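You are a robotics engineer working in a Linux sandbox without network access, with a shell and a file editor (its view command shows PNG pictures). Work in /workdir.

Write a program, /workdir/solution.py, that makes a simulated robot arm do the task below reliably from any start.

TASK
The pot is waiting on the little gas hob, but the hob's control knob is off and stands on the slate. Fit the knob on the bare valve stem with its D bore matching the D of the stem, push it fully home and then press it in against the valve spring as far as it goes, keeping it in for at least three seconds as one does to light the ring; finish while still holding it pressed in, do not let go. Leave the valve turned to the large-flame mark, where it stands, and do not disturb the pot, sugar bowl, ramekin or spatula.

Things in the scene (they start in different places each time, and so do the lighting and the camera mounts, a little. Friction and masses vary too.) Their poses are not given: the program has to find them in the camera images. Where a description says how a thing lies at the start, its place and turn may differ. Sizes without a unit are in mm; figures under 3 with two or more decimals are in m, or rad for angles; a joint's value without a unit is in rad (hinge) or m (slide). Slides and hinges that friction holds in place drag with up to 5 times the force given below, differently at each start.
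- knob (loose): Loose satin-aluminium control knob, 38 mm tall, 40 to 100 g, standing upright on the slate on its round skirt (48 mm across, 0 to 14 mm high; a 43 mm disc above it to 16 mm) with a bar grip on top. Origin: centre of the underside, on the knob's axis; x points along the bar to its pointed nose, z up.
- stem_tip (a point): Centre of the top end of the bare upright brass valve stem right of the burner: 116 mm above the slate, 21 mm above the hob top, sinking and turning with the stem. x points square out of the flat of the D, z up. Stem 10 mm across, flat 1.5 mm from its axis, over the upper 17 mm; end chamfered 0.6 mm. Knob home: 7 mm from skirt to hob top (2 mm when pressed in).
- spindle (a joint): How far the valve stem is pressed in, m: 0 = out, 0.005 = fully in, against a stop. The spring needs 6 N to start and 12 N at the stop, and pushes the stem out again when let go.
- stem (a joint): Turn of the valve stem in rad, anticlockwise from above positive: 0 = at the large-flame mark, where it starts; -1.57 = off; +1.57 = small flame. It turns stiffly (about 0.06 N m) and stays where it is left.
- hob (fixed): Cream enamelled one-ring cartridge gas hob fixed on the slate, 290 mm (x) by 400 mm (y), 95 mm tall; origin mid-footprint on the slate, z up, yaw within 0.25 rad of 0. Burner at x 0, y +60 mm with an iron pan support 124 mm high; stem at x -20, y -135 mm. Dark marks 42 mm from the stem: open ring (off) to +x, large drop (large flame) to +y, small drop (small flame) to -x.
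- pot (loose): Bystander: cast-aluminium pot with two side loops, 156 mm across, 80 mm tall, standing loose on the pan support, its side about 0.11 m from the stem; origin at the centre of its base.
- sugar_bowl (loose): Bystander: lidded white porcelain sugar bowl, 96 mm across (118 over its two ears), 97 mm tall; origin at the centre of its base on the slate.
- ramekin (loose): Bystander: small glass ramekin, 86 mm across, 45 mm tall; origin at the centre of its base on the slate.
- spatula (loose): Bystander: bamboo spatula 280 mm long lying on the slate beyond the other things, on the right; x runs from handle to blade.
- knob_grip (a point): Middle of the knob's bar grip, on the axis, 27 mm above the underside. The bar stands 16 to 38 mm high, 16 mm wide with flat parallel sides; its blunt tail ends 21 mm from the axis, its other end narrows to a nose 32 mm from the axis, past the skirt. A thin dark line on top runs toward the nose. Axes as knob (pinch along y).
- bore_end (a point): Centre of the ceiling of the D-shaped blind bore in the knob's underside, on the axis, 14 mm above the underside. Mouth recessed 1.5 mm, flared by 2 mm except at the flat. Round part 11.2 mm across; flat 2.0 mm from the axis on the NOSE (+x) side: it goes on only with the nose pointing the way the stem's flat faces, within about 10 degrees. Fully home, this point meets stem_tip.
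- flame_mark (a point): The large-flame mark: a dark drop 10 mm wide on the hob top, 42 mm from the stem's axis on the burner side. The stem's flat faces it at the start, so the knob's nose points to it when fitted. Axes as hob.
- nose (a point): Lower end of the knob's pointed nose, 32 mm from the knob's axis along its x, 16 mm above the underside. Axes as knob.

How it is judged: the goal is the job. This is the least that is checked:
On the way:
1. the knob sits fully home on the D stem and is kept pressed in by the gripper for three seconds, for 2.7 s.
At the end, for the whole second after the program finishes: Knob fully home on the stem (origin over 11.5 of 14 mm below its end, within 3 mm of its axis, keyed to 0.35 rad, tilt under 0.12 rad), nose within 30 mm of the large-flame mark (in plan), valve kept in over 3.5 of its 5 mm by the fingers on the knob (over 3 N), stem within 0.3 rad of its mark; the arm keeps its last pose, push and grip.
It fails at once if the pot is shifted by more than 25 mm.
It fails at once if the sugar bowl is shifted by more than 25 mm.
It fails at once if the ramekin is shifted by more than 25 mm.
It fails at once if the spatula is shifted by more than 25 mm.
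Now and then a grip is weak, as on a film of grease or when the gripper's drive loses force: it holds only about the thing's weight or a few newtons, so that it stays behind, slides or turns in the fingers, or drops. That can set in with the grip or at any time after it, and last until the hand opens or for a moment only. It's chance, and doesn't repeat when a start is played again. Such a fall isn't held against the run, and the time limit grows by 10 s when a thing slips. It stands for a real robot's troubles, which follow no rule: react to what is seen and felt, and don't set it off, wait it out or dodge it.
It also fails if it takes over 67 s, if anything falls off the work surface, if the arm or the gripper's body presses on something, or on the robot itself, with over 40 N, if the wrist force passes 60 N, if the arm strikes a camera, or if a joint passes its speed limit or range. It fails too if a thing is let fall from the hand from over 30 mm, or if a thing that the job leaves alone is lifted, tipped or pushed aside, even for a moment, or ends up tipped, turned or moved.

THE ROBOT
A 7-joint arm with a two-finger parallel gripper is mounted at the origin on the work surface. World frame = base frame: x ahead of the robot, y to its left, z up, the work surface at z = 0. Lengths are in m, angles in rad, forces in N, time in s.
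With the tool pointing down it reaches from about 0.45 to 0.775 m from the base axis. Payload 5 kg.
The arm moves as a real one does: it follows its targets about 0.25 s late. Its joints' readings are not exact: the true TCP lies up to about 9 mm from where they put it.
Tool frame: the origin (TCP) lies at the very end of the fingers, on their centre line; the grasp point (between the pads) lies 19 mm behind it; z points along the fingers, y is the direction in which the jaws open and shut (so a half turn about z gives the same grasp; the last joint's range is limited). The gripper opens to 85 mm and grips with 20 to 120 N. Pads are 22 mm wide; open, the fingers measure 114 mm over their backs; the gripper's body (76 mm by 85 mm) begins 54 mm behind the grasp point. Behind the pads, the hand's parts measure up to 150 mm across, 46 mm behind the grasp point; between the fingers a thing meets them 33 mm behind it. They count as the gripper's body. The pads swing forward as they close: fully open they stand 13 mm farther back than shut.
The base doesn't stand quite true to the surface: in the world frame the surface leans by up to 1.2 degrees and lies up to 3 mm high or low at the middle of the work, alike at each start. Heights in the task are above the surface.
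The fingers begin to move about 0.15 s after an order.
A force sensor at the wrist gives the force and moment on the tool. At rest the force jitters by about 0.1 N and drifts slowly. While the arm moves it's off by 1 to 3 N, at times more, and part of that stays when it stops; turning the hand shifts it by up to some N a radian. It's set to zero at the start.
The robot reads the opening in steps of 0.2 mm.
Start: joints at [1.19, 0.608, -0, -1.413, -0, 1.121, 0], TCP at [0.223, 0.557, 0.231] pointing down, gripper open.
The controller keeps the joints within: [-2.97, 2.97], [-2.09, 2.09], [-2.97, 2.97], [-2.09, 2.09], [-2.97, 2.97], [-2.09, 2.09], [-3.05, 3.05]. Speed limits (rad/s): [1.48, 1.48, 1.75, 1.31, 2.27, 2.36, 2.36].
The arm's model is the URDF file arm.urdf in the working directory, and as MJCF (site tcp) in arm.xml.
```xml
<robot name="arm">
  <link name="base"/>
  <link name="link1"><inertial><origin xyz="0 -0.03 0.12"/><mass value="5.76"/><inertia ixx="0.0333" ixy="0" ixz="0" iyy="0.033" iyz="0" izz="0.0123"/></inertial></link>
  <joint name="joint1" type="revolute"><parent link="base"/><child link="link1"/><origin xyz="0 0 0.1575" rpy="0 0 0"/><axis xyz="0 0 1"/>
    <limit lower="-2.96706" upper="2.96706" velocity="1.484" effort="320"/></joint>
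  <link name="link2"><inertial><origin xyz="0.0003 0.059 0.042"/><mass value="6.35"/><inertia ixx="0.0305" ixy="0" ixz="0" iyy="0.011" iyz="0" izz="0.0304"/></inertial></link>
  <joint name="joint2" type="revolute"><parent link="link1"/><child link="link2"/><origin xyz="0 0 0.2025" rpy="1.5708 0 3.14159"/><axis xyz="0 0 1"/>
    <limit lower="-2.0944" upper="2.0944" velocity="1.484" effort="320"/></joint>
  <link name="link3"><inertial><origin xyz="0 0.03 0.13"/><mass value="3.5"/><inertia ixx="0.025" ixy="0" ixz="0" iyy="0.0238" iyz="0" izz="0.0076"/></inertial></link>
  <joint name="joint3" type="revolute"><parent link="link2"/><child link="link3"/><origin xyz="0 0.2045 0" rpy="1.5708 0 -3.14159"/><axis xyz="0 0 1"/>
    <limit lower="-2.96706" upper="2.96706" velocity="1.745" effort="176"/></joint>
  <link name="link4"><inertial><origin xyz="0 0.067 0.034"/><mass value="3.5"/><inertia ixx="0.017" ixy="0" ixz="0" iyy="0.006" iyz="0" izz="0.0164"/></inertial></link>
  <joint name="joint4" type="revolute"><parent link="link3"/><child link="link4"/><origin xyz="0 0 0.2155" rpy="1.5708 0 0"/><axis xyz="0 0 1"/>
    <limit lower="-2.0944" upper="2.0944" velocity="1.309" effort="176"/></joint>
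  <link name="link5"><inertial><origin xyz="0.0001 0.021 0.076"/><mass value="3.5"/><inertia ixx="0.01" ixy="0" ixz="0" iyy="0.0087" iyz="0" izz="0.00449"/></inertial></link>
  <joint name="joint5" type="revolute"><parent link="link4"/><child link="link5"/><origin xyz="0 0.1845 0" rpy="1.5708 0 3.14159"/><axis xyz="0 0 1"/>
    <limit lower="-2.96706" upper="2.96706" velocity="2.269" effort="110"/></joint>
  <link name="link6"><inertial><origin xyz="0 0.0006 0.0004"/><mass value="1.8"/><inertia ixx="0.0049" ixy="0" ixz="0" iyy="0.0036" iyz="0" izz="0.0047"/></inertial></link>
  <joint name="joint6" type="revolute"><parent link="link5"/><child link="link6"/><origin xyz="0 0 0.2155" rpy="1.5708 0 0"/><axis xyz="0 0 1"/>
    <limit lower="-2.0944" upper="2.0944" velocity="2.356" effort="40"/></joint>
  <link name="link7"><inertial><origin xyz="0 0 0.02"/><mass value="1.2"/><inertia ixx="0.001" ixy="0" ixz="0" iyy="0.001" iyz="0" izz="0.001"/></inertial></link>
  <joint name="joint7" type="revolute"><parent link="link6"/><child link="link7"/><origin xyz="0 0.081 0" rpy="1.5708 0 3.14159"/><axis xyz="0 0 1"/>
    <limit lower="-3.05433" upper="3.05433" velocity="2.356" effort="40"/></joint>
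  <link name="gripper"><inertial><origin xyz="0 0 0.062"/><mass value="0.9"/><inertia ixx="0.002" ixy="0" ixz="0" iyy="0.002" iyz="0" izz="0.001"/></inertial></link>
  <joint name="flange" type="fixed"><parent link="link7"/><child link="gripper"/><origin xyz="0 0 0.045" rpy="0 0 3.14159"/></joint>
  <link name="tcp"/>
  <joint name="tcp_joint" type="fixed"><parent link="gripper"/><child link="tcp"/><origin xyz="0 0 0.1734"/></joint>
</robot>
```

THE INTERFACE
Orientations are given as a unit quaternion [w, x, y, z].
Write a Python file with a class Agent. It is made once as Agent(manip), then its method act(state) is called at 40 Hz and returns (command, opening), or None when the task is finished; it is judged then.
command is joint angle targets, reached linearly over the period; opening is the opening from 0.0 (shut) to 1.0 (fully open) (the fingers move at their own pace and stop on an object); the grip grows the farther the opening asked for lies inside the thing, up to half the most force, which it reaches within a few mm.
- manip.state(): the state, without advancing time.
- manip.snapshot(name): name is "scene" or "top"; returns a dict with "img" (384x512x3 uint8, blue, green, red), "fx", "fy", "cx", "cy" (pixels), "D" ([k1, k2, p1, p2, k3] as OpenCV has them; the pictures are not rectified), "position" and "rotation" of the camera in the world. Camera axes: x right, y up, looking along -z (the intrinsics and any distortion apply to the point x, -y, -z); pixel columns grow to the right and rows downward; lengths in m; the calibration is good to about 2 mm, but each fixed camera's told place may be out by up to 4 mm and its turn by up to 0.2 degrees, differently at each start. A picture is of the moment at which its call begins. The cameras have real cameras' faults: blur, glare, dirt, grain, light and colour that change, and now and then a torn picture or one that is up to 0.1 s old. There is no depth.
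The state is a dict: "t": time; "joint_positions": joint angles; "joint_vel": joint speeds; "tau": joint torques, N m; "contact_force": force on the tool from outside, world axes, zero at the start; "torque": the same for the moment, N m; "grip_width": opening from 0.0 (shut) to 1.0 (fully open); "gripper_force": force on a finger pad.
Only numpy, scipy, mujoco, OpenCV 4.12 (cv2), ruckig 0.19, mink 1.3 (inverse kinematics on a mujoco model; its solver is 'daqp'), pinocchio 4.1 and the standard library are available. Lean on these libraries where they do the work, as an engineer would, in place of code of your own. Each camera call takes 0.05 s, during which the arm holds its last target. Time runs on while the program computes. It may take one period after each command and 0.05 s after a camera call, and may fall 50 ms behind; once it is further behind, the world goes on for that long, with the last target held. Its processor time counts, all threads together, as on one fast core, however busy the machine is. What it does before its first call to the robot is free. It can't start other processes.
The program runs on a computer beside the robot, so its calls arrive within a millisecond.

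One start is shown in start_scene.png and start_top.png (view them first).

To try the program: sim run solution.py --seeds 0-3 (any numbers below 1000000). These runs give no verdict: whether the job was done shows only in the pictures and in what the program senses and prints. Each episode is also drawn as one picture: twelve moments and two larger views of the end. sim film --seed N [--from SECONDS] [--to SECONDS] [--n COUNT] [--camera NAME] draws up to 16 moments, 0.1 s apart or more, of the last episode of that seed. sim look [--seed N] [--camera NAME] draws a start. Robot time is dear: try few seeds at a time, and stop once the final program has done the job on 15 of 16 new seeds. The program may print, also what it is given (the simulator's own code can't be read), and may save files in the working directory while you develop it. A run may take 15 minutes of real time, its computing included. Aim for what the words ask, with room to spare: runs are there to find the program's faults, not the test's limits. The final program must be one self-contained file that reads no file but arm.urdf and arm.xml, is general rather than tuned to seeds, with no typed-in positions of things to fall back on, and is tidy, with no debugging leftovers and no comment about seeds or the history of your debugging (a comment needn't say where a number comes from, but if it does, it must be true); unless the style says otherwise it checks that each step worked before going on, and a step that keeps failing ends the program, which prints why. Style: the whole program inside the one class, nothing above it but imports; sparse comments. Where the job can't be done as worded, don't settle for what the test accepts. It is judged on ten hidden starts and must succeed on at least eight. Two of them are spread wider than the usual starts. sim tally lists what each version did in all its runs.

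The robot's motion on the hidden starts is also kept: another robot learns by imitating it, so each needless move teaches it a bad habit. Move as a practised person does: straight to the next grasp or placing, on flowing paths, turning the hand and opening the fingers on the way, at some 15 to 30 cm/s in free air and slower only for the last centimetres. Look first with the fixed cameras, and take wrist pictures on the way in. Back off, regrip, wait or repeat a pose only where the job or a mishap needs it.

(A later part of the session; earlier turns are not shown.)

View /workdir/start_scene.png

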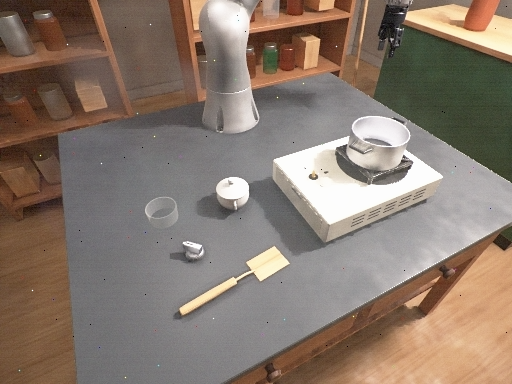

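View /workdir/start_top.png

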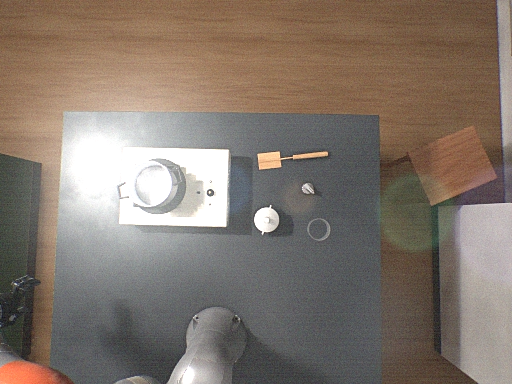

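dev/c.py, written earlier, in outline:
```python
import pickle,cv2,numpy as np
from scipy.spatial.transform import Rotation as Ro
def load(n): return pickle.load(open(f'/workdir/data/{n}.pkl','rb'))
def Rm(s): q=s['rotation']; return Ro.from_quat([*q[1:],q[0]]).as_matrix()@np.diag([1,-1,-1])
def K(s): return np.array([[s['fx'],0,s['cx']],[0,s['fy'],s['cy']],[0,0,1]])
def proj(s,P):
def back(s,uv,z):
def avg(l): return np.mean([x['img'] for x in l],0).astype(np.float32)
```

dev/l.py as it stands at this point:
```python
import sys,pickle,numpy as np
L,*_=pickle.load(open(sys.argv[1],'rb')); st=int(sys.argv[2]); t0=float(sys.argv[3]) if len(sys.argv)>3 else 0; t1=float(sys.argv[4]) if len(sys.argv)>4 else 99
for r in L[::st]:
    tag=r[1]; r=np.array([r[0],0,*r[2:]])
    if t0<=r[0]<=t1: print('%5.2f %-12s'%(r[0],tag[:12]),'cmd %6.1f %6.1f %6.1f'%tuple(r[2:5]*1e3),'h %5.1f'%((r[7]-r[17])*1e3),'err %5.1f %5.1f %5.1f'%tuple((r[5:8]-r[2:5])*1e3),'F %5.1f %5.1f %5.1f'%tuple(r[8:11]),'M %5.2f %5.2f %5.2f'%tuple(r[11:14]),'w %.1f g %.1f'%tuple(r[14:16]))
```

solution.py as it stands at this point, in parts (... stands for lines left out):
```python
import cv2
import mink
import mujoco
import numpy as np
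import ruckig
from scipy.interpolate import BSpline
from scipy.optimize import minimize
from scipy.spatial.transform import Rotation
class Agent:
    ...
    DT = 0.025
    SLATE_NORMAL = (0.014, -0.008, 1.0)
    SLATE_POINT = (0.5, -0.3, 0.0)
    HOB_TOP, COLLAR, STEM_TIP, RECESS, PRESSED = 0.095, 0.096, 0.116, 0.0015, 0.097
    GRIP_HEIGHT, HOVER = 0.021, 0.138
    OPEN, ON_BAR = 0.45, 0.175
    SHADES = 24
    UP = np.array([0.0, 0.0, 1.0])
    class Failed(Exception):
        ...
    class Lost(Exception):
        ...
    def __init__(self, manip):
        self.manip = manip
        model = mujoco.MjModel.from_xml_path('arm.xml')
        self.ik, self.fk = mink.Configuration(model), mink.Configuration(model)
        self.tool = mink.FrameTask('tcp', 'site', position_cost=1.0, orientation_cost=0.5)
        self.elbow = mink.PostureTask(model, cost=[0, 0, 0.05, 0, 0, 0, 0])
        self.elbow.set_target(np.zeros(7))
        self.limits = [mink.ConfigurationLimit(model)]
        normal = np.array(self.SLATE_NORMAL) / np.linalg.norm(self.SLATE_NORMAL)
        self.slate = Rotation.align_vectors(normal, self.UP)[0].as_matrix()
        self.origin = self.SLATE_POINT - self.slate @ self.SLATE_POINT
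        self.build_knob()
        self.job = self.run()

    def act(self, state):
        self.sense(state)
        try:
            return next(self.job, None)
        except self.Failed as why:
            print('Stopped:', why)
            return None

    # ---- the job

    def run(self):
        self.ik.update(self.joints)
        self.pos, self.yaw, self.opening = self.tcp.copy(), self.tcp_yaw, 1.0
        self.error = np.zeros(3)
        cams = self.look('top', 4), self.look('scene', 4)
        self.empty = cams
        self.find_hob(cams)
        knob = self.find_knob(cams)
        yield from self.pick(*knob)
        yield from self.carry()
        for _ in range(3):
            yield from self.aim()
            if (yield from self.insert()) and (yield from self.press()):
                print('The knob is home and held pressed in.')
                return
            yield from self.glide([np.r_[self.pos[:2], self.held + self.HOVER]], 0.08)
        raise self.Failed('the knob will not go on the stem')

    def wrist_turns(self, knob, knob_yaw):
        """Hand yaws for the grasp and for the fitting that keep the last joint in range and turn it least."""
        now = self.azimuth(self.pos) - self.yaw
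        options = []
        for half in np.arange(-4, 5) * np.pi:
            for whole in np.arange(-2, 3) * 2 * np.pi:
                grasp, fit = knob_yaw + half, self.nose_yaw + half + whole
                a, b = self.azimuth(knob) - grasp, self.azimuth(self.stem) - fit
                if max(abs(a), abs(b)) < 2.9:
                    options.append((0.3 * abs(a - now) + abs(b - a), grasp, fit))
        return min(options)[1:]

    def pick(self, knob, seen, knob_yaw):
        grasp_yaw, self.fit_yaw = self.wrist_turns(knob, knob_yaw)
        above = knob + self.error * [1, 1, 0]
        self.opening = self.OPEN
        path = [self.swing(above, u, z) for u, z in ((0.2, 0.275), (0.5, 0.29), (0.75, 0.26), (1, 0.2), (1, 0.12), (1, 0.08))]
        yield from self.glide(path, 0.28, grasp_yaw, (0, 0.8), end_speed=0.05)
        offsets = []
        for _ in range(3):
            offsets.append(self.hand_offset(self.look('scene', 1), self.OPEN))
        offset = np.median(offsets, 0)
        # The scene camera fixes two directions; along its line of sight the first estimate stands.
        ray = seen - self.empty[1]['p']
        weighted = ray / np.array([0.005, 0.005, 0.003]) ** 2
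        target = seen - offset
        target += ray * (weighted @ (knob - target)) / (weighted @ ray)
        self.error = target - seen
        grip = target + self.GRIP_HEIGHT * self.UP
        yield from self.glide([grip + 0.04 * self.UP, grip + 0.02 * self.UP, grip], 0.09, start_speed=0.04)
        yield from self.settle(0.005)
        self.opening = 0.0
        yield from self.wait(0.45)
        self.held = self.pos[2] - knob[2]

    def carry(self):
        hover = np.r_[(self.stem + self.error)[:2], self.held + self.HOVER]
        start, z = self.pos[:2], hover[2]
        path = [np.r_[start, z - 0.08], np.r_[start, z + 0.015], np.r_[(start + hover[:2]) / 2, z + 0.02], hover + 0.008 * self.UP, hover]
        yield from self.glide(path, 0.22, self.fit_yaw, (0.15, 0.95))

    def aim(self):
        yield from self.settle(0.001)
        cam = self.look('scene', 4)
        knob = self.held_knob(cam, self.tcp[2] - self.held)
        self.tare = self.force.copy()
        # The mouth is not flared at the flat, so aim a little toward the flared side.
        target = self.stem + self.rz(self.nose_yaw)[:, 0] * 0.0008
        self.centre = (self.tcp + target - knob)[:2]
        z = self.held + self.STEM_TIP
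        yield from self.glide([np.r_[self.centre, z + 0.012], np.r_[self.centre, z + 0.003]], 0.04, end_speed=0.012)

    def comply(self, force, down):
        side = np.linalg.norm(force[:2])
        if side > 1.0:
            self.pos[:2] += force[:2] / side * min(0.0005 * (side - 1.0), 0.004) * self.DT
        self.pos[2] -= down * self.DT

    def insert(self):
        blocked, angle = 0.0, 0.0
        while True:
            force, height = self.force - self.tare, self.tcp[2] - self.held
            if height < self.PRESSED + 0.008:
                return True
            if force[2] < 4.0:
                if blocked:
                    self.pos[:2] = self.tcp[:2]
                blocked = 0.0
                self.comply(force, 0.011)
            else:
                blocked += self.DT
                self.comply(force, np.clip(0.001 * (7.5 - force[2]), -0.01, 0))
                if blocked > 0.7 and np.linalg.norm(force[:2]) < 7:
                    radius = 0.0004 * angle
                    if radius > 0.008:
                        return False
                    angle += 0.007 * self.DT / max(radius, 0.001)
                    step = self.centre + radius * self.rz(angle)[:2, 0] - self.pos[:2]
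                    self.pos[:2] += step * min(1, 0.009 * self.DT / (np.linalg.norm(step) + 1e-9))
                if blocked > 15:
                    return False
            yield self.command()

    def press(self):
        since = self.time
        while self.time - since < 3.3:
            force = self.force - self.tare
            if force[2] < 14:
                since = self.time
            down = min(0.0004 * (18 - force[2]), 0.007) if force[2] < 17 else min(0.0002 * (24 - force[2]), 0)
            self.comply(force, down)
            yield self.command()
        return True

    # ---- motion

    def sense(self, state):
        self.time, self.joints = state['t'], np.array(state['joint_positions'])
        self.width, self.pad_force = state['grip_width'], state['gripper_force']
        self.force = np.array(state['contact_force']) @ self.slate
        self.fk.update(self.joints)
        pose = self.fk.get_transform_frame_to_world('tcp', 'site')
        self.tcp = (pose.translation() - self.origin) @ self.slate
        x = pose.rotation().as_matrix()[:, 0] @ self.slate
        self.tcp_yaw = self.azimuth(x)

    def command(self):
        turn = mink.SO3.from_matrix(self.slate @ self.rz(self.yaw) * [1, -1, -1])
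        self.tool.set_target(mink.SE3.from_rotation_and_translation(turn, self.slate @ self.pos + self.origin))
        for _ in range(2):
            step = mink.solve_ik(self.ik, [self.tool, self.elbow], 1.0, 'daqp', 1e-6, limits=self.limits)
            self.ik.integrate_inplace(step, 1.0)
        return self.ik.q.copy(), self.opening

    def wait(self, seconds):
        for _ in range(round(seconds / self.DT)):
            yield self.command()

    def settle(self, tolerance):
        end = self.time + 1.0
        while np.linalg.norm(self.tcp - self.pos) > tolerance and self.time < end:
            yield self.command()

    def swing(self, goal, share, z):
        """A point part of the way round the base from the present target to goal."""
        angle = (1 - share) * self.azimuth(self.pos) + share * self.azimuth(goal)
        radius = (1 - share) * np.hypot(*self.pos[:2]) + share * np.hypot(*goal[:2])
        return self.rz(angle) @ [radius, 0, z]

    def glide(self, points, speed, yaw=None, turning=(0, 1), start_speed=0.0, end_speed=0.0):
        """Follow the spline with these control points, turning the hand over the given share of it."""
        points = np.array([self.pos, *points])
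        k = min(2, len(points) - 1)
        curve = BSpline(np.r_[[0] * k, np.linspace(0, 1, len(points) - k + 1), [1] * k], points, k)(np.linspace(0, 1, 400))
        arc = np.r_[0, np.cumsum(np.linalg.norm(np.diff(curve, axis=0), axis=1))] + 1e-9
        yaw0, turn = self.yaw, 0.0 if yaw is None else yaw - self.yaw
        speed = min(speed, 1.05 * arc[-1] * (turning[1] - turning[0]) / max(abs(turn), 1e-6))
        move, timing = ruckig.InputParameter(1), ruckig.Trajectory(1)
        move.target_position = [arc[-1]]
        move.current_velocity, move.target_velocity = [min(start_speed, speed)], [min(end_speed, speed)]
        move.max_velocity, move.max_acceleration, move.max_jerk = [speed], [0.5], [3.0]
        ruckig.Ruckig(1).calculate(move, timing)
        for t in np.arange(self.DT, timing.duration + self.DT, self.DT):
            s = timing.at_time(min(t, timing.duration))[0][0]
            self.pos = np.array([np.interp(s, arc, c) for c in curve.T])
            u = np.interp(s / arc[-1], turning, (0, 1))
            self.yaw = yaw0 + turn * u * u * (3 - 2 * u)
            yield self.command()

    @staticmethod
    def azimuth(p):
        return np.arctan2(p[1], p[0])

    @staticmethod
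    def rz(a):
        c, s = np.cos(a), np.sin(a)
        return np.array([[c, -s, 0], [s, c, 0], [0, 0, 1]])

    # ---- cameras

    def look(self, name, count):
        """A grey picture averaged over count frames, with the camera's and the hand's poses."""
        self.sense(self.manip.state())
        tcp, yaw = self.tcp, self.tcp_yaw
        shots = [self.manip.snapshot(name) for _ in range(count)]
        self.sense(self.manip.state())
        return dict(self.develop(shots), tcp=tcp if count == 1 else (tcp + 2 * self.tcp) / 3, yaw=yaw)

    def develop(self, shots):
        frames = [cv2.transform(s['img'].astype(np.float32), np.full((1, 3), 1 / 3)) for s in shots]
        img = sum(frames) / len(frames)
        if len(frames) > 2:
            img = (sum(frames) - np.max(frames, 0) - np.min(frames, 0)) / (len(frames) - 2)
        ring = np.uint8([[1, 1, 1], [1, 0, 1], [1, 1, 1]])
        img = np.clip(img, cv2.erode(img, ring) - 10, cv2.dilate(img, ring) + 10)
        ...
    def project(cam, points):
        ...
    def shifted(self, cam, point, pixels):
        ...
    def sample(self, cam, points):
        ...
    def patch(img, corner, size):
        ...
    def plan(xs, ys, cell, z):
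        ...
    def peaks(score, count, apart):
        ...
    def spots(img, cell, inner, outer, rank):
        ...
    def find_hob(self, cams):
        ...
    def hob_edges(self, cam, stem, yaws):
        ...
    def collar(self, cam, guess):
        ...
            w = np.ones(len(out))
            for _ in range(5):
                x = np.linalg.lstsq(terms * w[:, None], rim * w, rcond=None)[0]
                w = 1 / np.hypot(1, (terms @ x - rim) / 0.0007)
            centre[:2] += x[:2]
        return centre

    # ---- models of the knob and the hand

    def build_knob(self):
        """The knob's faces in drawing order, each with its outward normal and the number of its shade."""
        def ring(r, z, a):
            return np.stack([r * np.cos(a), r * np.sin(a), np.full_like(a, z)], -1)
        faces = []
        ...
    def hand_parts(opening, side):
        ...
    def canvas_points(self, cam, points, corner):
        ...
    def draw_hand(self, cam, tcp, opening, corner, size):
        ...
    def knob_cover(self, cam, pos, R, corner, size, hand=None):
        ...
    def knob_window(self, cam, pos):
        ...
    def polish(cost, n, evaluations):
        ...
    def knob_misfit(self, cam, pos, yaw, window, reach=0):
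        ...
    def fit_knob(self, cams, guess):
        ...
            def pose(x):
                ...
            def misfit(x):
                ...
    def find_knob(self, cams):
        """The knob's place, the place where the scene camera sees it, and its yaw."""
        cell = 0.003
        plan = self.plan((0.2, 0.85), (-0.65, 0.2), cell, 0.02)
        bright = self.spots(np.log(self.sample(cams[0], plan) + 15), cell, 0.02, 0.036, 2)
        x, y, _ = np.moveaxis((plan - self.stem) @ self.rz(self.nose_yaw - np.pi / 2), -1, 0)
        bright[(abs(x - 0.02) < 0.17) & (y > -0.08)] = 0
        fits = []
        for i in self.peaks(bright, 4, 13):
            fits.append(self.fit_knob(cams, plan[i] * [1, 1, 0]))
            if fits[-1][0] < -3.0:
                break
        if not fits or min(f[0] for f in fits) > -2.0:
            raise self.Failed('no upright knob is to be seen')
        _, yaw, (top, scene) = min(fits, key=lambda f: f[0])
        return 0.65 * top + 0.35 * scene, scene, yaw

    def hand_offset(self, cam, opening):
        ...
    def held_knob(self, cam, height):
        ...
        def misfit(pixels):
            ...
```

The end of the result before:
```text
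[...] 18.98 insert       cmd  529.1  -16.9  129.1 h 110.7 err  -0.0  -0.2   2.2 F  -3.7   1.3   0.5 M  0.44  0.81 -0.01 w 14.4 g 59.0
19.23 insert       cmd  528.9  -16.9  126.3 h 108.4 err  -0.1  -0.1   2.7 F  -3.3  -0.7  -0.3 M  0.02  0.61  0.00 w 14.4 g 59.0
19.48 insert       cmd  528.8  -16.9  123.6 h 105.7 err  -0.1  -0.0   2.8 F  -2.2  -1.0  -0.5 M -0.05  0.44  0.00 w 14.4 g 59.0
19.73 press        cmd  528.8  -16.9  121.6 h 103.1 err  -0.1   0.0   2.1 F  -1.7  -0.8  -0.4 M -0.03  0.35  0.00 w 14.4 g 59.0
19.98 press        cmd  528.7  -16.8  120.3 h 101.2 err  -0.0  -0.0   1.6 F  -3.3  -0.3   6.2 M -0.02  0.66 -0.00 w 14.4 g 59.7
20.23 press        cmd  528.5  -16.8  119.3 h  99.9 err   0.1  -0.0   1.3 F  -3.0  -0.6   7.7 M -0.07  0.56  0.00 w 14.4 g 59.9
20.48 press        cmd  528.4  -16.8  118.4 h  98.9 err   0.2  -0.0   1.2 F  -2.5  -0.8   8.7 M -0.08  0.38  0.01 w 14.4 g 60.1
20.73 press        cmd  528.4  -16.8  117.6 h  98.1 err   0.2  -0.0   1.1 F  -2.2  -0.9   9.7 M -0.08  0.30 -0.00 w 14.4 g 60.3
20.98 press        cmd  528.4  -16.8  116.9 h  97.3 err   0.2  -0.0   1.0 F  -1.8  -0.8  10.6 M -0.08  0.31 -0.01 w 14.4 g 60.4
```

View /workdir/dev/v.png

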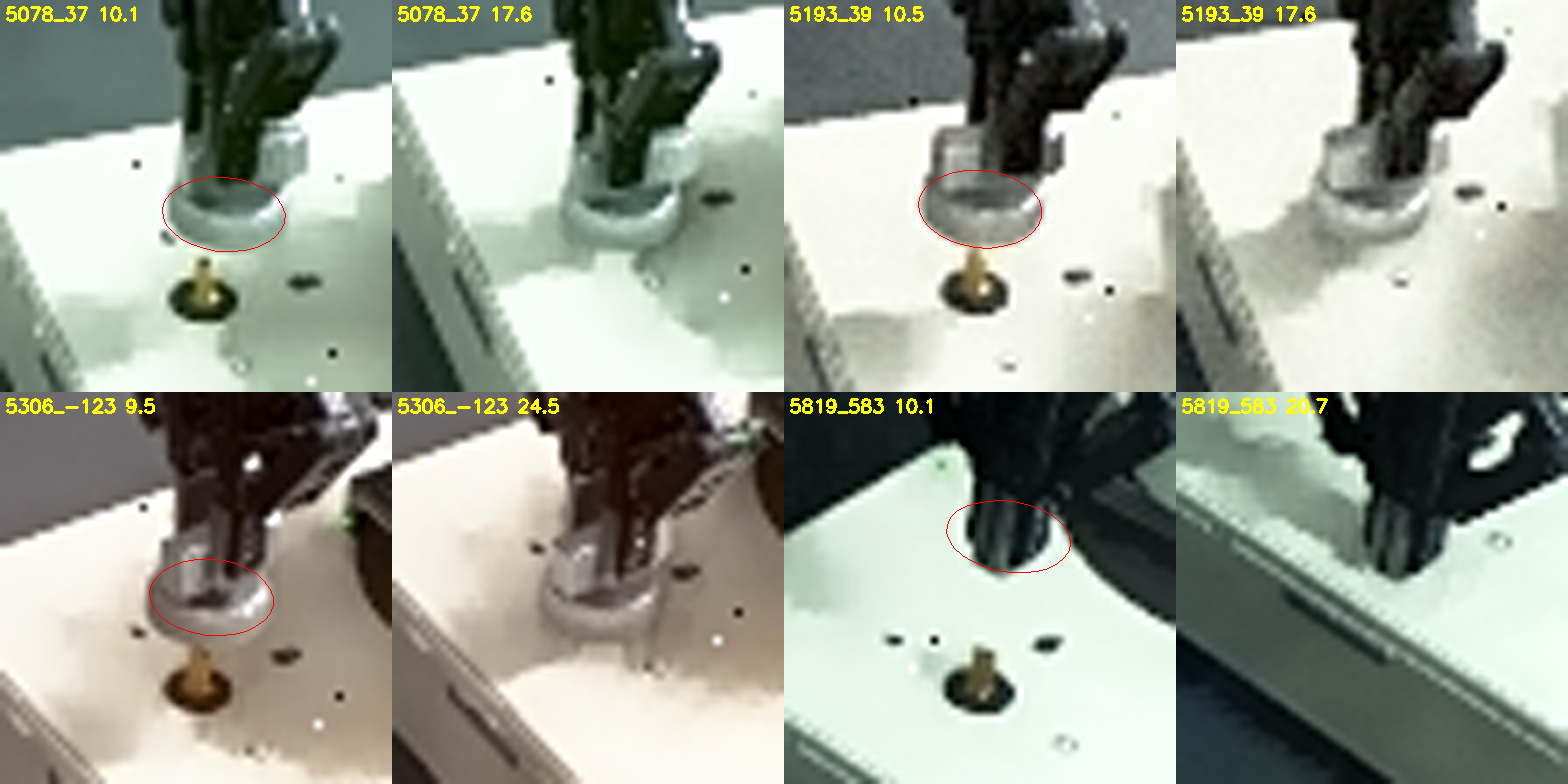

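```bash
cd /workdir; python - <<'E'
s=open('solution.py').read()
a=s.index("    def run(self):"); b=s.index("    # ---- motion")
s=s[:a]+'''    def run(self):
        self.ik.update(self.joints)
        self.pos, self.yaw, self.opening = self.tcp.copy(), self.tcp_yaw, 1.0
        self.error = np.zeros(3)
        self.find_hob(self.first_look())
        knob = self.find_knob(self.empty)
        if knob is None:
            raise self.Failed('no upright knob is to be seen')
        for _ in range(5):
            try:
                yield from self.pick(*knob)
                yield from self.carry()
                yield from self.fit()
                print('The knob is home and held pressed in.')
                return
            except self.Lost as why:
                print(why)
                knob = yield from self.recover()
        raise self.Failed('the knob keeps getting away')

    def first_look(self):
        self.empty = self.look('top', 4), self.look('scene', 4)
        return self.empty

    def wrist_turns(self, knob, knob_yaw):
        """Hand yaws for the grasp and for the fitting that keep the last joint in range and turn it least."""
        now = self.azimuth(self.pos) - self.yaw
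        options = []
        for half in np.arange(-4, 5) * np.pi:
            for whole in np.arange(-2, 3) * 2 * np.pi:
                grasp, fit = knob_yaw + half, self.nose_yaw + half + whole
                a, b = self.azimuth(knob) - grasp, self.azimuth(self.stem) - fit
                if max(abs(a), abs(b)) < 2.9:
                    options.append((0.6 * abs(a - now) + abs(b - a), grasp, fit))
        return min(options)[1:]

    def pick(self, knob, seen, knob_yaw):
        grasp_yaw, self.fit_yaw = self.wrist_turns(knob, knob_yaw)
        self.taken = knob, seen, knob_yaw
        above, z = seen + self.error if self.error.any() else knob, knob[2]
        self.opening = self.OPEN
        if np.linalg.norm((above - self.pos)[:2]) > 0.03:
            heights = (0.275, 0.29, 0.26) if self.azimuth(self.pos) > 0.3 else (0.25, 0.24, 0.23)
            path = [self.swing(above, u, h) for u, h in zip((0.2, 0.5, 0.75, 1, 1, 1), (*heights, 0.2 + z / 4, 0.12 + 0.8 * z, 0.08 + z))]
            yield from self.glide(path, 0.28, grasp_yaw, (0, 0.8), end_speed=0.05)
            offset = np.median([self.hand_offset(self.look('scene', 1), self.OPEN) for _ in range(3)], 0)
            # The scene camera fixes two directions; along its line of sight the first estimate stands.
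            ray = seen - self.empty[1]['p']
            weighted = ray / np.array([0.005, 0.005, 0.003]) ** 2
            target = seen - offset
            self.error = target + ray * (weighted @ (knob - target)) / (weighted @ ray) - seen
        grip = seen + self.error + self.GRIP_HEIGHT * self.UP
        free = self.force[2]
        drop = self.pos[2] - grip[2]
        for command in self.glide([grip + 0.65 * drop * self.UP, grip + 0.3 * drop * self.UP, grip], 0.09, grasp_yaw, (0, 0.6), start_speed=0.04):
            if self.force[2] - free > 10:
                self.pos = self.tcp + 0.005 * self.UP
                raise self.Lost('The fingers met something on the way down.')
            yield command
        yield from self.settle(0.005)
        yield from self.close()
        self.held = self.pos[2] - z

    def close(self):
        self.opening = 0.0
        end = self.time + 0.8
        while self.pad_force < 40 and self.time < end:
            yield self.command()
        yield from self.wait(0.1)
        if not 0.12 < self.width < 0.24:
            raise self.Lost('The fingers missed the bar.')
        self.holding = True

    def carry(self):
        hover = np.r_[(self.stem + self.error)[:2], self.held + self.HOVER]
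        start, z = self.pos.copy(), hover[2]
        path = [np.r_[start[:2], (start[2] + z) / 2], np.r_[start[:2], z + 0.015],
                np.r_[(start + hover)[:2] / 2, z + 0.02], hover + 0.008 * self.UP, hover]
        for command in self.glide(path, 0.22, self.fit_yaw, (0.15, 0.95)):
            if self.pad_force < 25 and self.pos[2] < start[2] + 0.07 and self.tcp[2] < start[2] + 0.015:
                yield from self.glide([start], 0.15)
                raise self.Lost('The grip is weak.')
            yield command

    def fit(self):
        for _ in range(4):
            yield from self.aim()
            if (yield from self.insert()) and (yield from self.press()):
                return
            print('The knob did not go home.')
            self.pos[:2] = self.tcp[:2]
            yield from self.glide([np.r_[self.pos[:2], self.held + self.HOVER]], 0.08)
        raise self.Failed('the knob will not go on the stem')

    def aim(self):
        yield from self.settle(0.001)
        self.tare = self.force.copy()
        cam = self.look('scene', 4)
        knob = self.held_knob(cam, cam['tcp'][2] - self.held)
        # The mouth is not flared at the flat, so aim a little toward the flared side.
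        target = self.stem + self.rz(self.nose_yaw)[:, 0] * 0.0008
        self.centre = (cam['tcp'] + target - knob)[:2]
        z = self.held + self.STEM_TIP
        for command in self.glide([np.r_[self.centre, z + 0.012], np.r_[self.centre, z + 0.003]], 0.035, end_speed=0.012):
            if self.force[2] - self.tare[2] > 4.5:
                self.pos = self.tcp - 0.001 * self.UP
                return
            yield command

    def comply(self, down):
        """Move down at this speed while giving way to sideways forces."""
        push = (self.force - self.tare)[:2]
        side = np.linalg.norm(push)
        if side > 1.0:
            self.pos[:2] += push / side * min(0.0005 * (side - 1.0), 0.004) * self.DT
        self.pos[2] -= down * self.DT
        return self.command()

    def insert(self):
        """Lower the knob over the stem; while it rests on the stem's end, feel for the bore in a spiral."""
        blocked = wedged = angle = 0.0
        self.captive = False
        end = self.time + 15
        while self.time < end:
            force, height = self.force - self.tare, self.tcp[2] - self.held
            if height < self.PRESSED + 0.008:
                return True
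            if force[2] < 4.0:
                if blocked:
                    self.pos[:2] = self.tcp[:2]
                blocked = wedged = 0.0
                yield self.comply(0.011)
                continue
            if height > self.STEM_TIP + 0.0025:
                self.held += height - self.STEM_TIP + self.RECESS
                return False
            blocked += self.DT
            if blocked > 0.6 and np.linalg.norm(force[:2]) > 6:
                wedged += self.DT
                if wedged > 1.2:
                    self.captive = True
                    return True
            elif blocked > 0.6:
                radius = 0.00045 * angle
                if radius > 0.009:
                    return False
                angle += 0.007 * self.DT / max(radius, 0.001)
                step = self.centre + radius * self.rz(angle)[:2, 0] - self.pos[:2]
                self.pos[:2] += step * min(1, 0.009 * self.DT / (np.linalg.norm(step) + 1e-9))
            yield self.comply(np.clip(0.001 * (7.5 - force[2]), -0.01, 0))
        return False

    def press(self):
        """Push past the spring's 12 N onto the stop, check that the knob is home and keep it there."""
        since, end, checked = self.time, self.time + 14, False
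        while self.time - since < 3.4:
            push, height = self.force[2] - self.tare[2], self.tcp[2] - self.held
            if push < 14:
                since, checked = self.time, False
            if self.time > end or height < self.PRESSED - 0.018:
                return False
            if not checked and self.time - since > 0.6:
                checked = (self.captive or height < self.PRESSED + 0.004) and self.collar_hidden()
                if not checked:
                    return False
            yield self.comply(min(0.0004 * (18 - push), 0.007) if push < 17 else min(0.0002 * (24 - push), 0))
        return True

    def recover(self):
        """Open the hand and find the knob again."""
        self.holding = False
        knob, seen, yaw = self.taken
        in_place = np.linalg.norm((self.pos - seen - self.error)[:2]) < 0.004
        self.opening = self.OPEN
        if in_place and 0.12 < self.width < 0.24 and self.tcp[2] < knob[2] + self.held + 0.015:
            yield from self.wait(0.45)
            return self.taken
        yield from self.wait(0.2)
        side = 1 if self.pos[1] < self.empty[0]['p'][1] else -1
        aside = self.rz(0.5 * side) @ self.pos
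        yield from self.glide([np.r_[self.pos[:2], max(self.pos[2], 0.2)], self.swing(aside, 0.5, 0.26), self.swing(aside, 1, 0.26)], 0.28)
        yield from self.settle(0.01)
        knob = self.find_knob((self.look('top', 4), self.look('scene', 4)))
        if knob is None:
            raise self.Failed('the knob has fallen and does not stand upright anywhere in sight')
        return knob

'''+s[b:]
s=s.replace("""        self.job = self.run()
""","""        self.holding, self.held = False, self.GRIP_HEIGHT
        self.job = self.run()
""")
s=s.replace("""    def command(self):
""","""    def command(self):
        if self.holding and self.width < 0.09:
            raise self.Lost('The knob has slipped out of the fingers.')
""")
s=s.replace("""            raise self.Failed('no upright knob is to be seen')
        _, yaw, (top""","""            return None
        _, yaw, (top""")
s=s.replace("""    # ---- models of""","""    def collar_hidden(self):
        \"\"\"The skirt hides the collar's near rim from the scene camera only when the knob is well down the stem.\"\"\"
        toward = self.azimuth(self.empty[1]['p'] - self.stem)
        rim = self.stem + np.array([[r * self.rz(toward + a)[:, 0] for a in (-0.4, 0, 0.4)] for r in (0.0105, 0.012, 0.04)])
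        before, now = (self.sample(c, rim).mean(1) for c in (self.empty[1], self.look('scene', 3)))
        self.shown = (now[:2].min() - before[:2].min()) / (before[2] - before[:2].min())
        return self.shown > 0.25

    # ---- models of""")
open('solution.py','w').write(s)
t=open('dev/tail.py').read()
t+='''    def collar_hidden(self):
        r = super().collar_hidden(); print('collar %.2f' % self.shown, end=' '); return r
'''
open('dev/tail.py','w').write(t)
open('dev/gap.py','w').write('''    def fit(self):
        yield from super().fit()
        self.look('scene', 3)
        z, xy = self.tcp[2], self.tcp[:2].copy()
        self.notes.append((-1, self.tcp.copy()))
        self.holding = False
        self.opening = 0.26
        yield from self.wait(0.4)
        while self.force[2] - self.tare[2] < 13 and self.pos[2] > z - 0.02:
            self.pos[2] -= (0.008 if self.force[2] - self.tare[2] < 4 else 0.003) * self.DT
            yield self.command()
        yield from self.wait(0.3)
        self.notes.append((-2, z - self.tcp[2]))
        print('gap %.1f' % ((z - self.tcp[2]) * 1e3), 'held %.1f h %.1f' % (self.held * 1e3, (z - self.held) * 1e3))
''')
E
cat > dev/go.sh <<'E'
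cat solution.py dev/tail.py $2 > dev/logged.py; sim run dev/logged.py --seeds $1 | grep -v drawn
E
mkdir -p data/old; mv data/r_*.pkl data/old; bash dev/go.sh 4-9 dev/gap.py
```

```text
seed 4: ran (21.42 s, 0.22 s of it while the program computed)
  peaks (forces smoothed over 0.04 s; joint_speed as a share of its limit): {'wrist_N': 26.62, 'joint_speed': 0.6}
  printed:
    knob -4.25 yaw 4.73 [ 0.601 -0.159  0.   ] 0.00 pick/glide; hand [-4.8  9.5] hand [-5.4  9.5] hand [-6.   9.4] 6.39 carry; 10.24 fit/fit/aim/settle; hand [-9.8 13.8] held [ -4.6   9.1 -18.8]  collar 0.93 gap 4.0 held 18.8 h 97.0
    The knob is home and held pressed in.
    19.97 ; 
     data/r_5428_258.pkl end-aim [-0.5  0.6] height 93.0 F [-4.   1.  26.7] err [ 3.9 -8.7 -2.2]
seed 5: ran (30.45 s, 0.23 s of it while the program computed)
  peaks (forces smoothed over 0.04 s; joint_speed as a share of its limit): {'wrist_N': 25.08, 'joint_speed': 0.55}
  printed:
    knob -4.15 yaw 3.92 [ 0.361 -0.358  0.   ] 0.00 pick/glide; hand [-3.   0.7] hand [-2.2  0.9] hand [-1.   0.6] 7.05 carry; 12.03 fit/fit/aim/settle; hand [-5.5 11.7] held [ -6.3  13.5 -20.6]  collar 0.58 gap 6.3 held 20.6 h 97.5
    The knob is home and held pressed in.
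    29.00 ; 
     data/r_5520_489.pkl end-aim [-7.1 -0.5] height 91.2 F [-4.3 -0.8 25.2] err [ 1.8 -0.7 -0.4]
seed 6: ran (21.41 s, 0.23 s of it while the program computed)
  peaks (forces smoothed over 0.04 s; joint_speed as a share of its limit): {'wrist_N': 25.22, 'joint_speed': 0.32}
  printed:
    knob -4.66 yaw 0.87 [ 0.552 -0.33   0.   ] 0.00 pick/glide; hand [0.4 6.3] hand [0.7 5.9] hand [0.8 6.2] 7.01 carry; 9.73 fit/fit/aim/settle; hand [-6.4 13.9] held [  0.2   5.  -20.6]  collar 0.59 gap 6.3 held 20.6 h 97.5
    The knob is home and held pressed in.
    19.96 ; 
     data/r_5431_18.pkl end-aim [-1.2  0.6] height 91.2 F [-4.4  0.5 25.4] err [-1.  -6.1 -0.4]
seed 7: ran (22.46 s, 0.23 s of it while the program computed)
  peaks (forces smoothed over 0.04 s; joint_speed as a share of its limit): {'wrist_N': 25.42, 'joint_speed': 0.5}
  printed:
    knob -4.38 yaw 5.67 [ 0.446 -0.236  0.   ] 0.00 pick/glide; hand [-4.3  8.4] hand [-3.8  8.2] hand [-3.4  7.7] 6.53 carry; The grip is weak.
    7.06 recover/wait; 7.51 pick; 8.01 carry; 10.98 fit/fit/aim/settle; hand [-8.1 17.3] held [ -1.9   3.7 -19.5]  collar 0.41 gap 4.5 held 19.5 h 96.7
    The knob is home and held pressed in.
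    21.01 ; 
     data/r_5362_614.pkl end-aim [-0.5  0.4] height 92.2 F [-4.2  1.3 25.7] err [ 2.3 -7.8 -1.5]
seed 8: ran (20.97 s, 0.23 s of it while the program computed)
  peaks (forces smoothed over 0.04 s; joint_speed as a share of its limit): {'wrist_N': 24.49, 'joint_speed': 0.53}
  printed:
    knob -4.69 yaw 5.55 [ 0.413 -0.21   0.   ] 0.00 pick/glide; hand [-3.6  7.8] hand [-3.4  8.2] hand [-4.3  7.7] 6.42 carry; 9.82 fit/fit/aim/settle; hand [ 1.4 10.3] held [ 11.   -8.1 -18.4]  collar 0.64 gap 3.1 held 18.4 h 96.8
    The knob is home and held pressed in.
    19.52 ; 
     data/r_5653_597.pkl end-aim [0.2 0.1] height 93.6 F [-1.7 -0.4 18.6] err [ 0.8 -7.  -2.6]
seed 9: ran (21.23 s, 0.23 s of it while the program computed)
  peaks (forces smoothed over 0.04 s; joint_speed as a share of its limit): {'wrist_N': 24.21, 'joint_speed': 0.33}
  printed:
    knob -3.75 yaw 1.04 [ 0.488 -0.276  0.   ] 0.00 pick/glide; hand [-5.7  7.3] hand [-4.6  7. ] hand [-5.1  7.2] 6.73 carry; 9.28 fit/fit/aim/settle; hand [-8.2 13.8] held [ -3.6   4.4 -20.4]  collar 0.70 gap 6.0 held 20.4 h 97.1
    The knob is home and held pressed in.
    19.78 ; 
     data/r_5864_-46.pkl end-aim [-2.   0.1] height 91.1 F [-3.8  0.8 24.3] err [ 4.6 -7.1 -0.6]
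6 run
```

```bash
cd /workdir; cat > dev/h.py <<'E'
import sys,glob,time; sys.path[:0]=['dev','.']
from c import *; from solution import Agent
np.set_printoptions(precision=1,suppress=True,linewidth=200)
def cases(A=Agent,pat=('data/r_*.pkl','data/old/r_*.pkl')):
    for f in sum((sorted(glob.glob(x)) for x in pat),[]):
        L,looks,notes,K_=pickle.load(open(f,'rb')); p=A(None)
        P=[r for r in L if 'press' in r[1]]
        if not P or P[-1][14]<10: continue
        fin=np.array(P[-1][5:8]); held=P[-1][17]
        if not .094<fin[2]-held<.0995: continue
        p.empty=[p.develop(l[3]) for l in looks[:2]]; p.find_hob(p.empty); p.held=held
        mk=lambda l:dict(p.develop(l[3]),tcp=l[4],yaw=l[5],rgb=avg(l[3]))
        cam=mk([l for l in looks if l[2]=='aim'][-1])
        truth=np.r_[(p.stem+cam['tcp']-fin)[:2],cam['tcp'][2]-held]
        pre=[mk(l) for l in looks if l[2] in('pick','<listcomp>')]
        p.rgb0=avg(looks[1][3])
        yield f,p,cam,truth,pre
if __name__=='__main__':
    T=[]
    for f,p,cam,truth,pre in cases():
        o=p.hand_offset(cam,p.ON_BAR); d=cam['tcp']+o-truth; d[2]=0
        ray=truth-cam['p']; ray=ray/-ray[2]; ray[2]=0; bar=p.rz(p.nose_yaw)[:,0]
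        x=np.linalg.solve(np.c_[ray[:2],bar[:2]],d[:2])
        k=p.held_knob(cam,truth[2]); k=k[0] if isinstance(k,tuple) else k
        print(f,'dz,along',x*1e3,'fit err',(k-truth)*1e3)
        uv=p.project(cam,truth+[0,0,.025]); im=crop(cam['rgb'],uv,20,10); a=np.linspace(0,6.283,30)
        for z in (0,.014):
            q=(p.project(cam,np.c_[.024*np.cos(a),.024*np.sin(a),0*a+z]+truth)-(uv.astype(int)-19)+.5)*10-.5; [cv2.circle(im,tuple(map(int,u)),1,(0,0,255),-1) for u in q]
        tcp=np.r_[truth[:2]+bar[:2]*x[1],cam['tcp'][2]+.0014]
        for side in(-1,1):
            v=p.hand_parts(p.ON_BAR,side)[0]; q=(p.project(cam,v@p.rz(cam['yaw']).T+tcp)-(uv.astype(int)-19)+.5)*10-.5; cv2.polylines(im,[cv2.convexHull(np.int32(q))],True,(0,255,0),1)
        T.append(im)
    T+=[T[0]*0]*(-len(T)%5)
    cv2.imwrite('dev/v.png',np.vstack([np.hstack(T[i:i+5]) for i in range(0,len(T),5)]))
E
OMP_NUM_THREADS=1 python dev/h.py; python dev/l.py data/r_5362_614.pkl 2 6.2 8.5
```

View /workdir/dev/v.png

```text
data/r_5362_614.pkl dz,along [7.1 8. ] fit err [-0.1  1.1  0. ]
data/r_5428_258.pkl dz,along [5.5 1.7] fit err [-0.1  1.3  0. ]
data/r_5431_18.pkl dz,along [7.9 4.1] fit err [-0.8  1.3  0. ]
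data/r_5520_489.pkl dz,along [ 5.4 -6.5] fit err [-6.7  0.3  0. ]
data/r_5653_597.pkl dz,along [ 7.2 13. ] fit err [0.4 0.9 0. ]
data/r_5864_-46.pkl dz,along [6.  5.7] fit err [-1.8  0.8  0. ]
data/old/r_5078_37.pkl dz,along [ 6.8 -6.1] fit err [-1.  -0.6  0. ]
data/old/r_5193_39.pkl dz,along [8.9 7.6] fit err [-0.5  1.6  0. ]
data/old/r_5306_-123.pkl dz,along [4.4 1.4] fit err [-6.7  5.2  0. ]
 6.23 pick/close   cmd  448.9 -242.1   19.5 h   0.3 err  -0.0   0.0   1.8 F  -0.8  -0.6   0.0 M -0.03  0.01  0.01 w 38.2 g 0.0
 6.28 pick/close   cmd  448.9 -242.1   19.5 h  -0.3 err  -0.0   0.0   1.2 F  -0.7  -1.0  -0.1 M -0.02 -0.02 -0.01 w 35.7 g 0.0
 6.33 pick/close   cmd  448.9 -242.1   19.5 h  -0.7 err  -0.0   0.0   0.8 F  -0.6  -0.8   0.1 M -0.02 -0.00 -0.00 w 28.6 g 0.0
 6.38 pick/close   cmd  448.9 -242.1   19.5 h  -1.0 err  -0.0  -0.0   0.5 F  -1.1  -1.7   1.1 M -0.31  0.25  0.01 w 21.3 g 1.0
 6.43 pick/close/w cmd  448.9 -242.1   19.5 h  -1.1 err   0.0  -0.0   0.4 F  -2.8  -0.6  19.9 M  0.05  0.62  0.03 w 14.4 g 60.3
 6.48 pick/close/w cmd  448.9 -242.1   19.5 h  -1.1 err   0.1  -0.0   0.4 F  -3.2   0.3  14.2 M  0.23  0.60 -0.01 w 14.4 g 61.0
 6.53 carry        cmd  448.9 -242.1   19.5 h   0.4 err   0.1  -0.1   0.4 F  -3.8   0.4  16.1 M  0.29  0.70 -0.00 w 14.4 g 61.2
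 6.58 carry        cmd  448.9 -242.1   19.7 h   0.4 err   0.1  -0.0   0.2 F  -3.8   0.7  17.5 M  0.32  0.77  0.02 w 14.4 g 61.4
 6.63 carry        cmd  448.9 -242.1   20.5 h   0.3 err   0.1  -0.1  -0.6 F  -1.3  -0.6   8.5 M  0.02  0.22  0.03 w 14.4 g 60.5
 6.68 carry        cmd  448.9 -242.1   22.2 h   0.3 err   0.1  -0.1  -2.4 F  -0.3  -0.9   1.0 M -0.03 -0.03 -0.00 w 15.3 g 27.2
 6.73 carry/glide  cmd  448.9 -242.1   23.4 h   0.2 err   0.0  -0.0  -3.7 F  -0.4  -1.0  -0.3 M -0.03 -0.00 -0.01 w 15.7 g 5.6
 6.78 carry/glide  cmd  448.9 -242.1   23.0 h   0.5 err  -0.0   0.0  -3.0 F  -0.4  -1.0  -0.2 M -0.02 -0.01 -0.01 w 15.9 g 2.3
 6.83 carry/glide  cmd  448.9 -242.1   22.0 h   1.2 err  -0.0  -0.0  -1.4 F  -0.3  -1.0  -0.4 M -0.02  0.02 -0.02 w 15.9 g 2.1
 6.88 carry/glide  cmd  448.9 -242.1   20.9 h   1.9 err  -0.0  -0.0   0.4 F  -0.3  -1.1   0.2 M -0.03  0.01 -0.01 w 15.9 g 2.0
 6.93 carry/glide  cmd  448.9 -242.1   20.0 h   2.3 err   0.0  -0.0   1.8 F  -0.4  -1.1   0.2 M -0.03  0.00 -0.01 w 15.9 g 2.0
 6.98 carry/glide  cmd  448.9 -242.1   19.5 h   2.3 err   0.0  -0.0   2.3 F  -0.4  -1.0   0.9 M -0.03  0.00 -0.00 w 15.9 g 2.0
 7.03 carry/glide  cmd  448.9 -242.1   19.5 h   2.1 err   0.1  -0.0   2.1 F  -0.9  -0.8   0.6 M -0.04 -0.00 -0.01 w 15.9 g 2.0
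 7.08 recover/wait cmd  448.9 -242.1   19.5 h   1.7 err   0.0  -0.0   1.7 F  -0.5  -1.1   0.4 M -0.03  0.00  0.01 w 15.9 g 2.0
 7.13 recover/wait cmd  448.9 -242.1   19.5 h   1.2 err   0.0  -0.0   1.2 F  -0.4  -1.1   0.3 M -0.03  0.01 -0.00 w 15.9 g 2.0
 7.18 recover/wait cmd  448.9 -242.1   19.5 h   0.9 err   0.0  -0.0   0.9 F  -0.1  -1.2   0.4 M -0.04 -0.01 -0.02 w 15.9 g 2.0
 7.23 recover/wait cmd  448.9 -242.1   19.5 h   0.6 err  -0.0  -0.0   0.6 F  -0.8  -0.8   0.3 M -0.01 -0.01 -0.02 w 18.2 g 0.0
 7.28 recover/wait cmd  448.9 -242.1   19.5 h   0.4 err  -0.0   0.0   0.4 F  -0.3  -0.9   0.3 M -0.03 -0.01 -0.01 w 25.4 g 0.0
 7.33 recover/wait cmd  448.9 -242.1   19.5 h   0.3 err   0.0   0.0   0.3 F  -0.1  -1.0   0.3 M -0.03 -0.01 -0.00 w 32.7 g 0.0
 7.38 recover/wait cmd  448.9 -242.1   19.5 h   0.2 err   0.0  -0.0   0.2 F  -0.3  -0.5   0.3 M -0.03 -0.01 -0.01 w 38.0 g 0.0
 7.43 recover/wait cmd  448.9 -242.1   19.5 h   0.1 err   0.0   0.0   0.1 F  -0.3  -0.7   0.6 M -0.01 -0.01 -0.00 w 38.2 g 0.0
 7.48 recover/wait cmd  448.9 -242.1   19.5 h   0.1 err  -0.0   0.0   0.1 F  -0.3  -0.8   0.2 M -0.02 -0.01 -0.01 w 38.2 g 0.0
 7.53 pick         cmd  448.9 -242.1   19.5 h   0.1 err  -0.0  -0.0   0.1 F  -0.6  -0.7   0.1 M -0.02 -0.03 -0.02 w 38.2 g 0.0
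 7.58 pick/close   cmd  448.9 -242.1   19.5 h   0.0 err   0.0   0.0   0.0 F  -0.4  -0.7   0.3 M -0.02 -0.01 -0.01 w 38.2 g 0.0
 7.63 pick/close   cmd  448.9 -242.1   19.5 h   0.0 err  -0.0   0.0   0.0 F  -0.4  -1.0   0.2 M -0.02 -0.01 -0.00 w 38.2 g 0.0
 7.68 pick/close   cmd  448.9 -242.1   19.5 h   0.0 err  -0.0   0.0   0.0 F  -0.4  -0.9   0.4 M -0.04 -0.03 -0.01 w 38.2 g 0.0
 7.73 pick/close   cmd  448.9 -242.1   19.5 h   0.0 err   0.0   0.0   0.0 F  -0.2  -0.6   0.3 M -0.01 -0.01 -0.02 w 38.2 g 0.0
 7.78 pick/close   cmd  448.9 -242.1   19.5 h  -0.0 err  -0.0   0.0  -0.0 F  -0.1  -0.8  -0.1 M -0.01 -0.02 -0.02 w 32.4 g 0.0
 7.83 pick/close   cmd  448.9 -242.1   19.5 h   0.0 err   0.0   0.0   0.0 F  -0.4  -0.6   0.2 M -0.02 -0.01 -0.02 w 25.1 g 0.0
 7.88 pick/close   cmd  448.9 -242.1   19.5 h  -0.0 err   0.0   0.0  -0.0 F  -0.6  -0.7   0.4 M -0.02 -0.01 -0.01 w 17.6 g 0.0
 7.93 pick/close/w cmd  448.9 -242.1   19.5 h   0.1 err   0.0  -0.1   0.1 F  -1.8   0.0   7.0 M  0.14  0.31 -0.01 w 14.4 g 60.9
 7.98 pick/close/w cmd  448.9 -242.1   19.5 h   0.1 err   0.0  -0.0   0.1 F  -1.3  -0.5   6.0 M  0.09  0.23 -0.00 w 14.4 g 60.8
 8.03 carry        cmd  448.9 -242.1   19.5 h   0.1 err   0.0  -0.0   0.1 F  -1.3  -0.5   6.3 M  0.10  0.24 -0.02 w 14.4 g 60.8
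 8.08 carry        cmd  448.9 -242.1   20.0 h   0.1 err   0.0  -0.0  -0.4 F  -1.4  -0.5   6.6 M  0.10  0.25 -0.02 w 14.4 g 60.8
 8.13 carry        cmd  448.9 -242.1   21.2 h   0.1 err   0.1  -0.0  -1.5 F  -1.3  -0.4   6.2 M  0.09  0.24  0.00 w 14.4 g 60.8
 8.18 carry        cmd  448.9 -242.1   23.5 h   0.2 err   0.0  -0.0  -3.8 F  -1.2  -0.6   3.3 M  0.06  0.18 -0.01 w 14.4 g 60.5
 8.23 carry        cmd  448.9 -242.1   27.0 h   0.3 err  -0.0  -0.0  -7.2 F  -0.2  -0.9  -0.9 M -0.04 -0.01 -0.02 w 14.4 g 59.9
 8.28 carry        cmd  448.9 -242.1   31.8 h   0.8 err  -0.1   0.0 -11.5 F  -0.2  -0.9  -1.0 M -0.02 -0.00 -0.01 w 14.4 g 59.9
 8.33 carry        cmd  448.9 -242.1   37.8 h   1.9 err  -0.1   0.0 -16.4 F  -0.2  -0.9  -1.4 M -0.01  0.01 -0.01 w 14.4 g 59.9
 8.38 carry        cmd  448.9 -242.1   45.1 h   3.7 err  -0.1   0.0 -21.9 F  -0.1  -0.8  -1.7 M -0.03 -0.01 -0.01 w 14.4 g 59.9
 8.43 carry        cmd  448.9 -242.1   53.4 h   6.5 err  -0.1   0.0 -27.4 F  -0.9  -0.6  -1.6 M -0.02 -0.01  0.00 w 14.4 g 59.9
 8.48 carry        cmd  448.9 -242.1   62.2 h  10.2 err  -0.1   0.0 -32.5 F  -0.4  -0.6  -2.0 M -0.02 -0.00 -0.03 w 14.4 g 59.9
```

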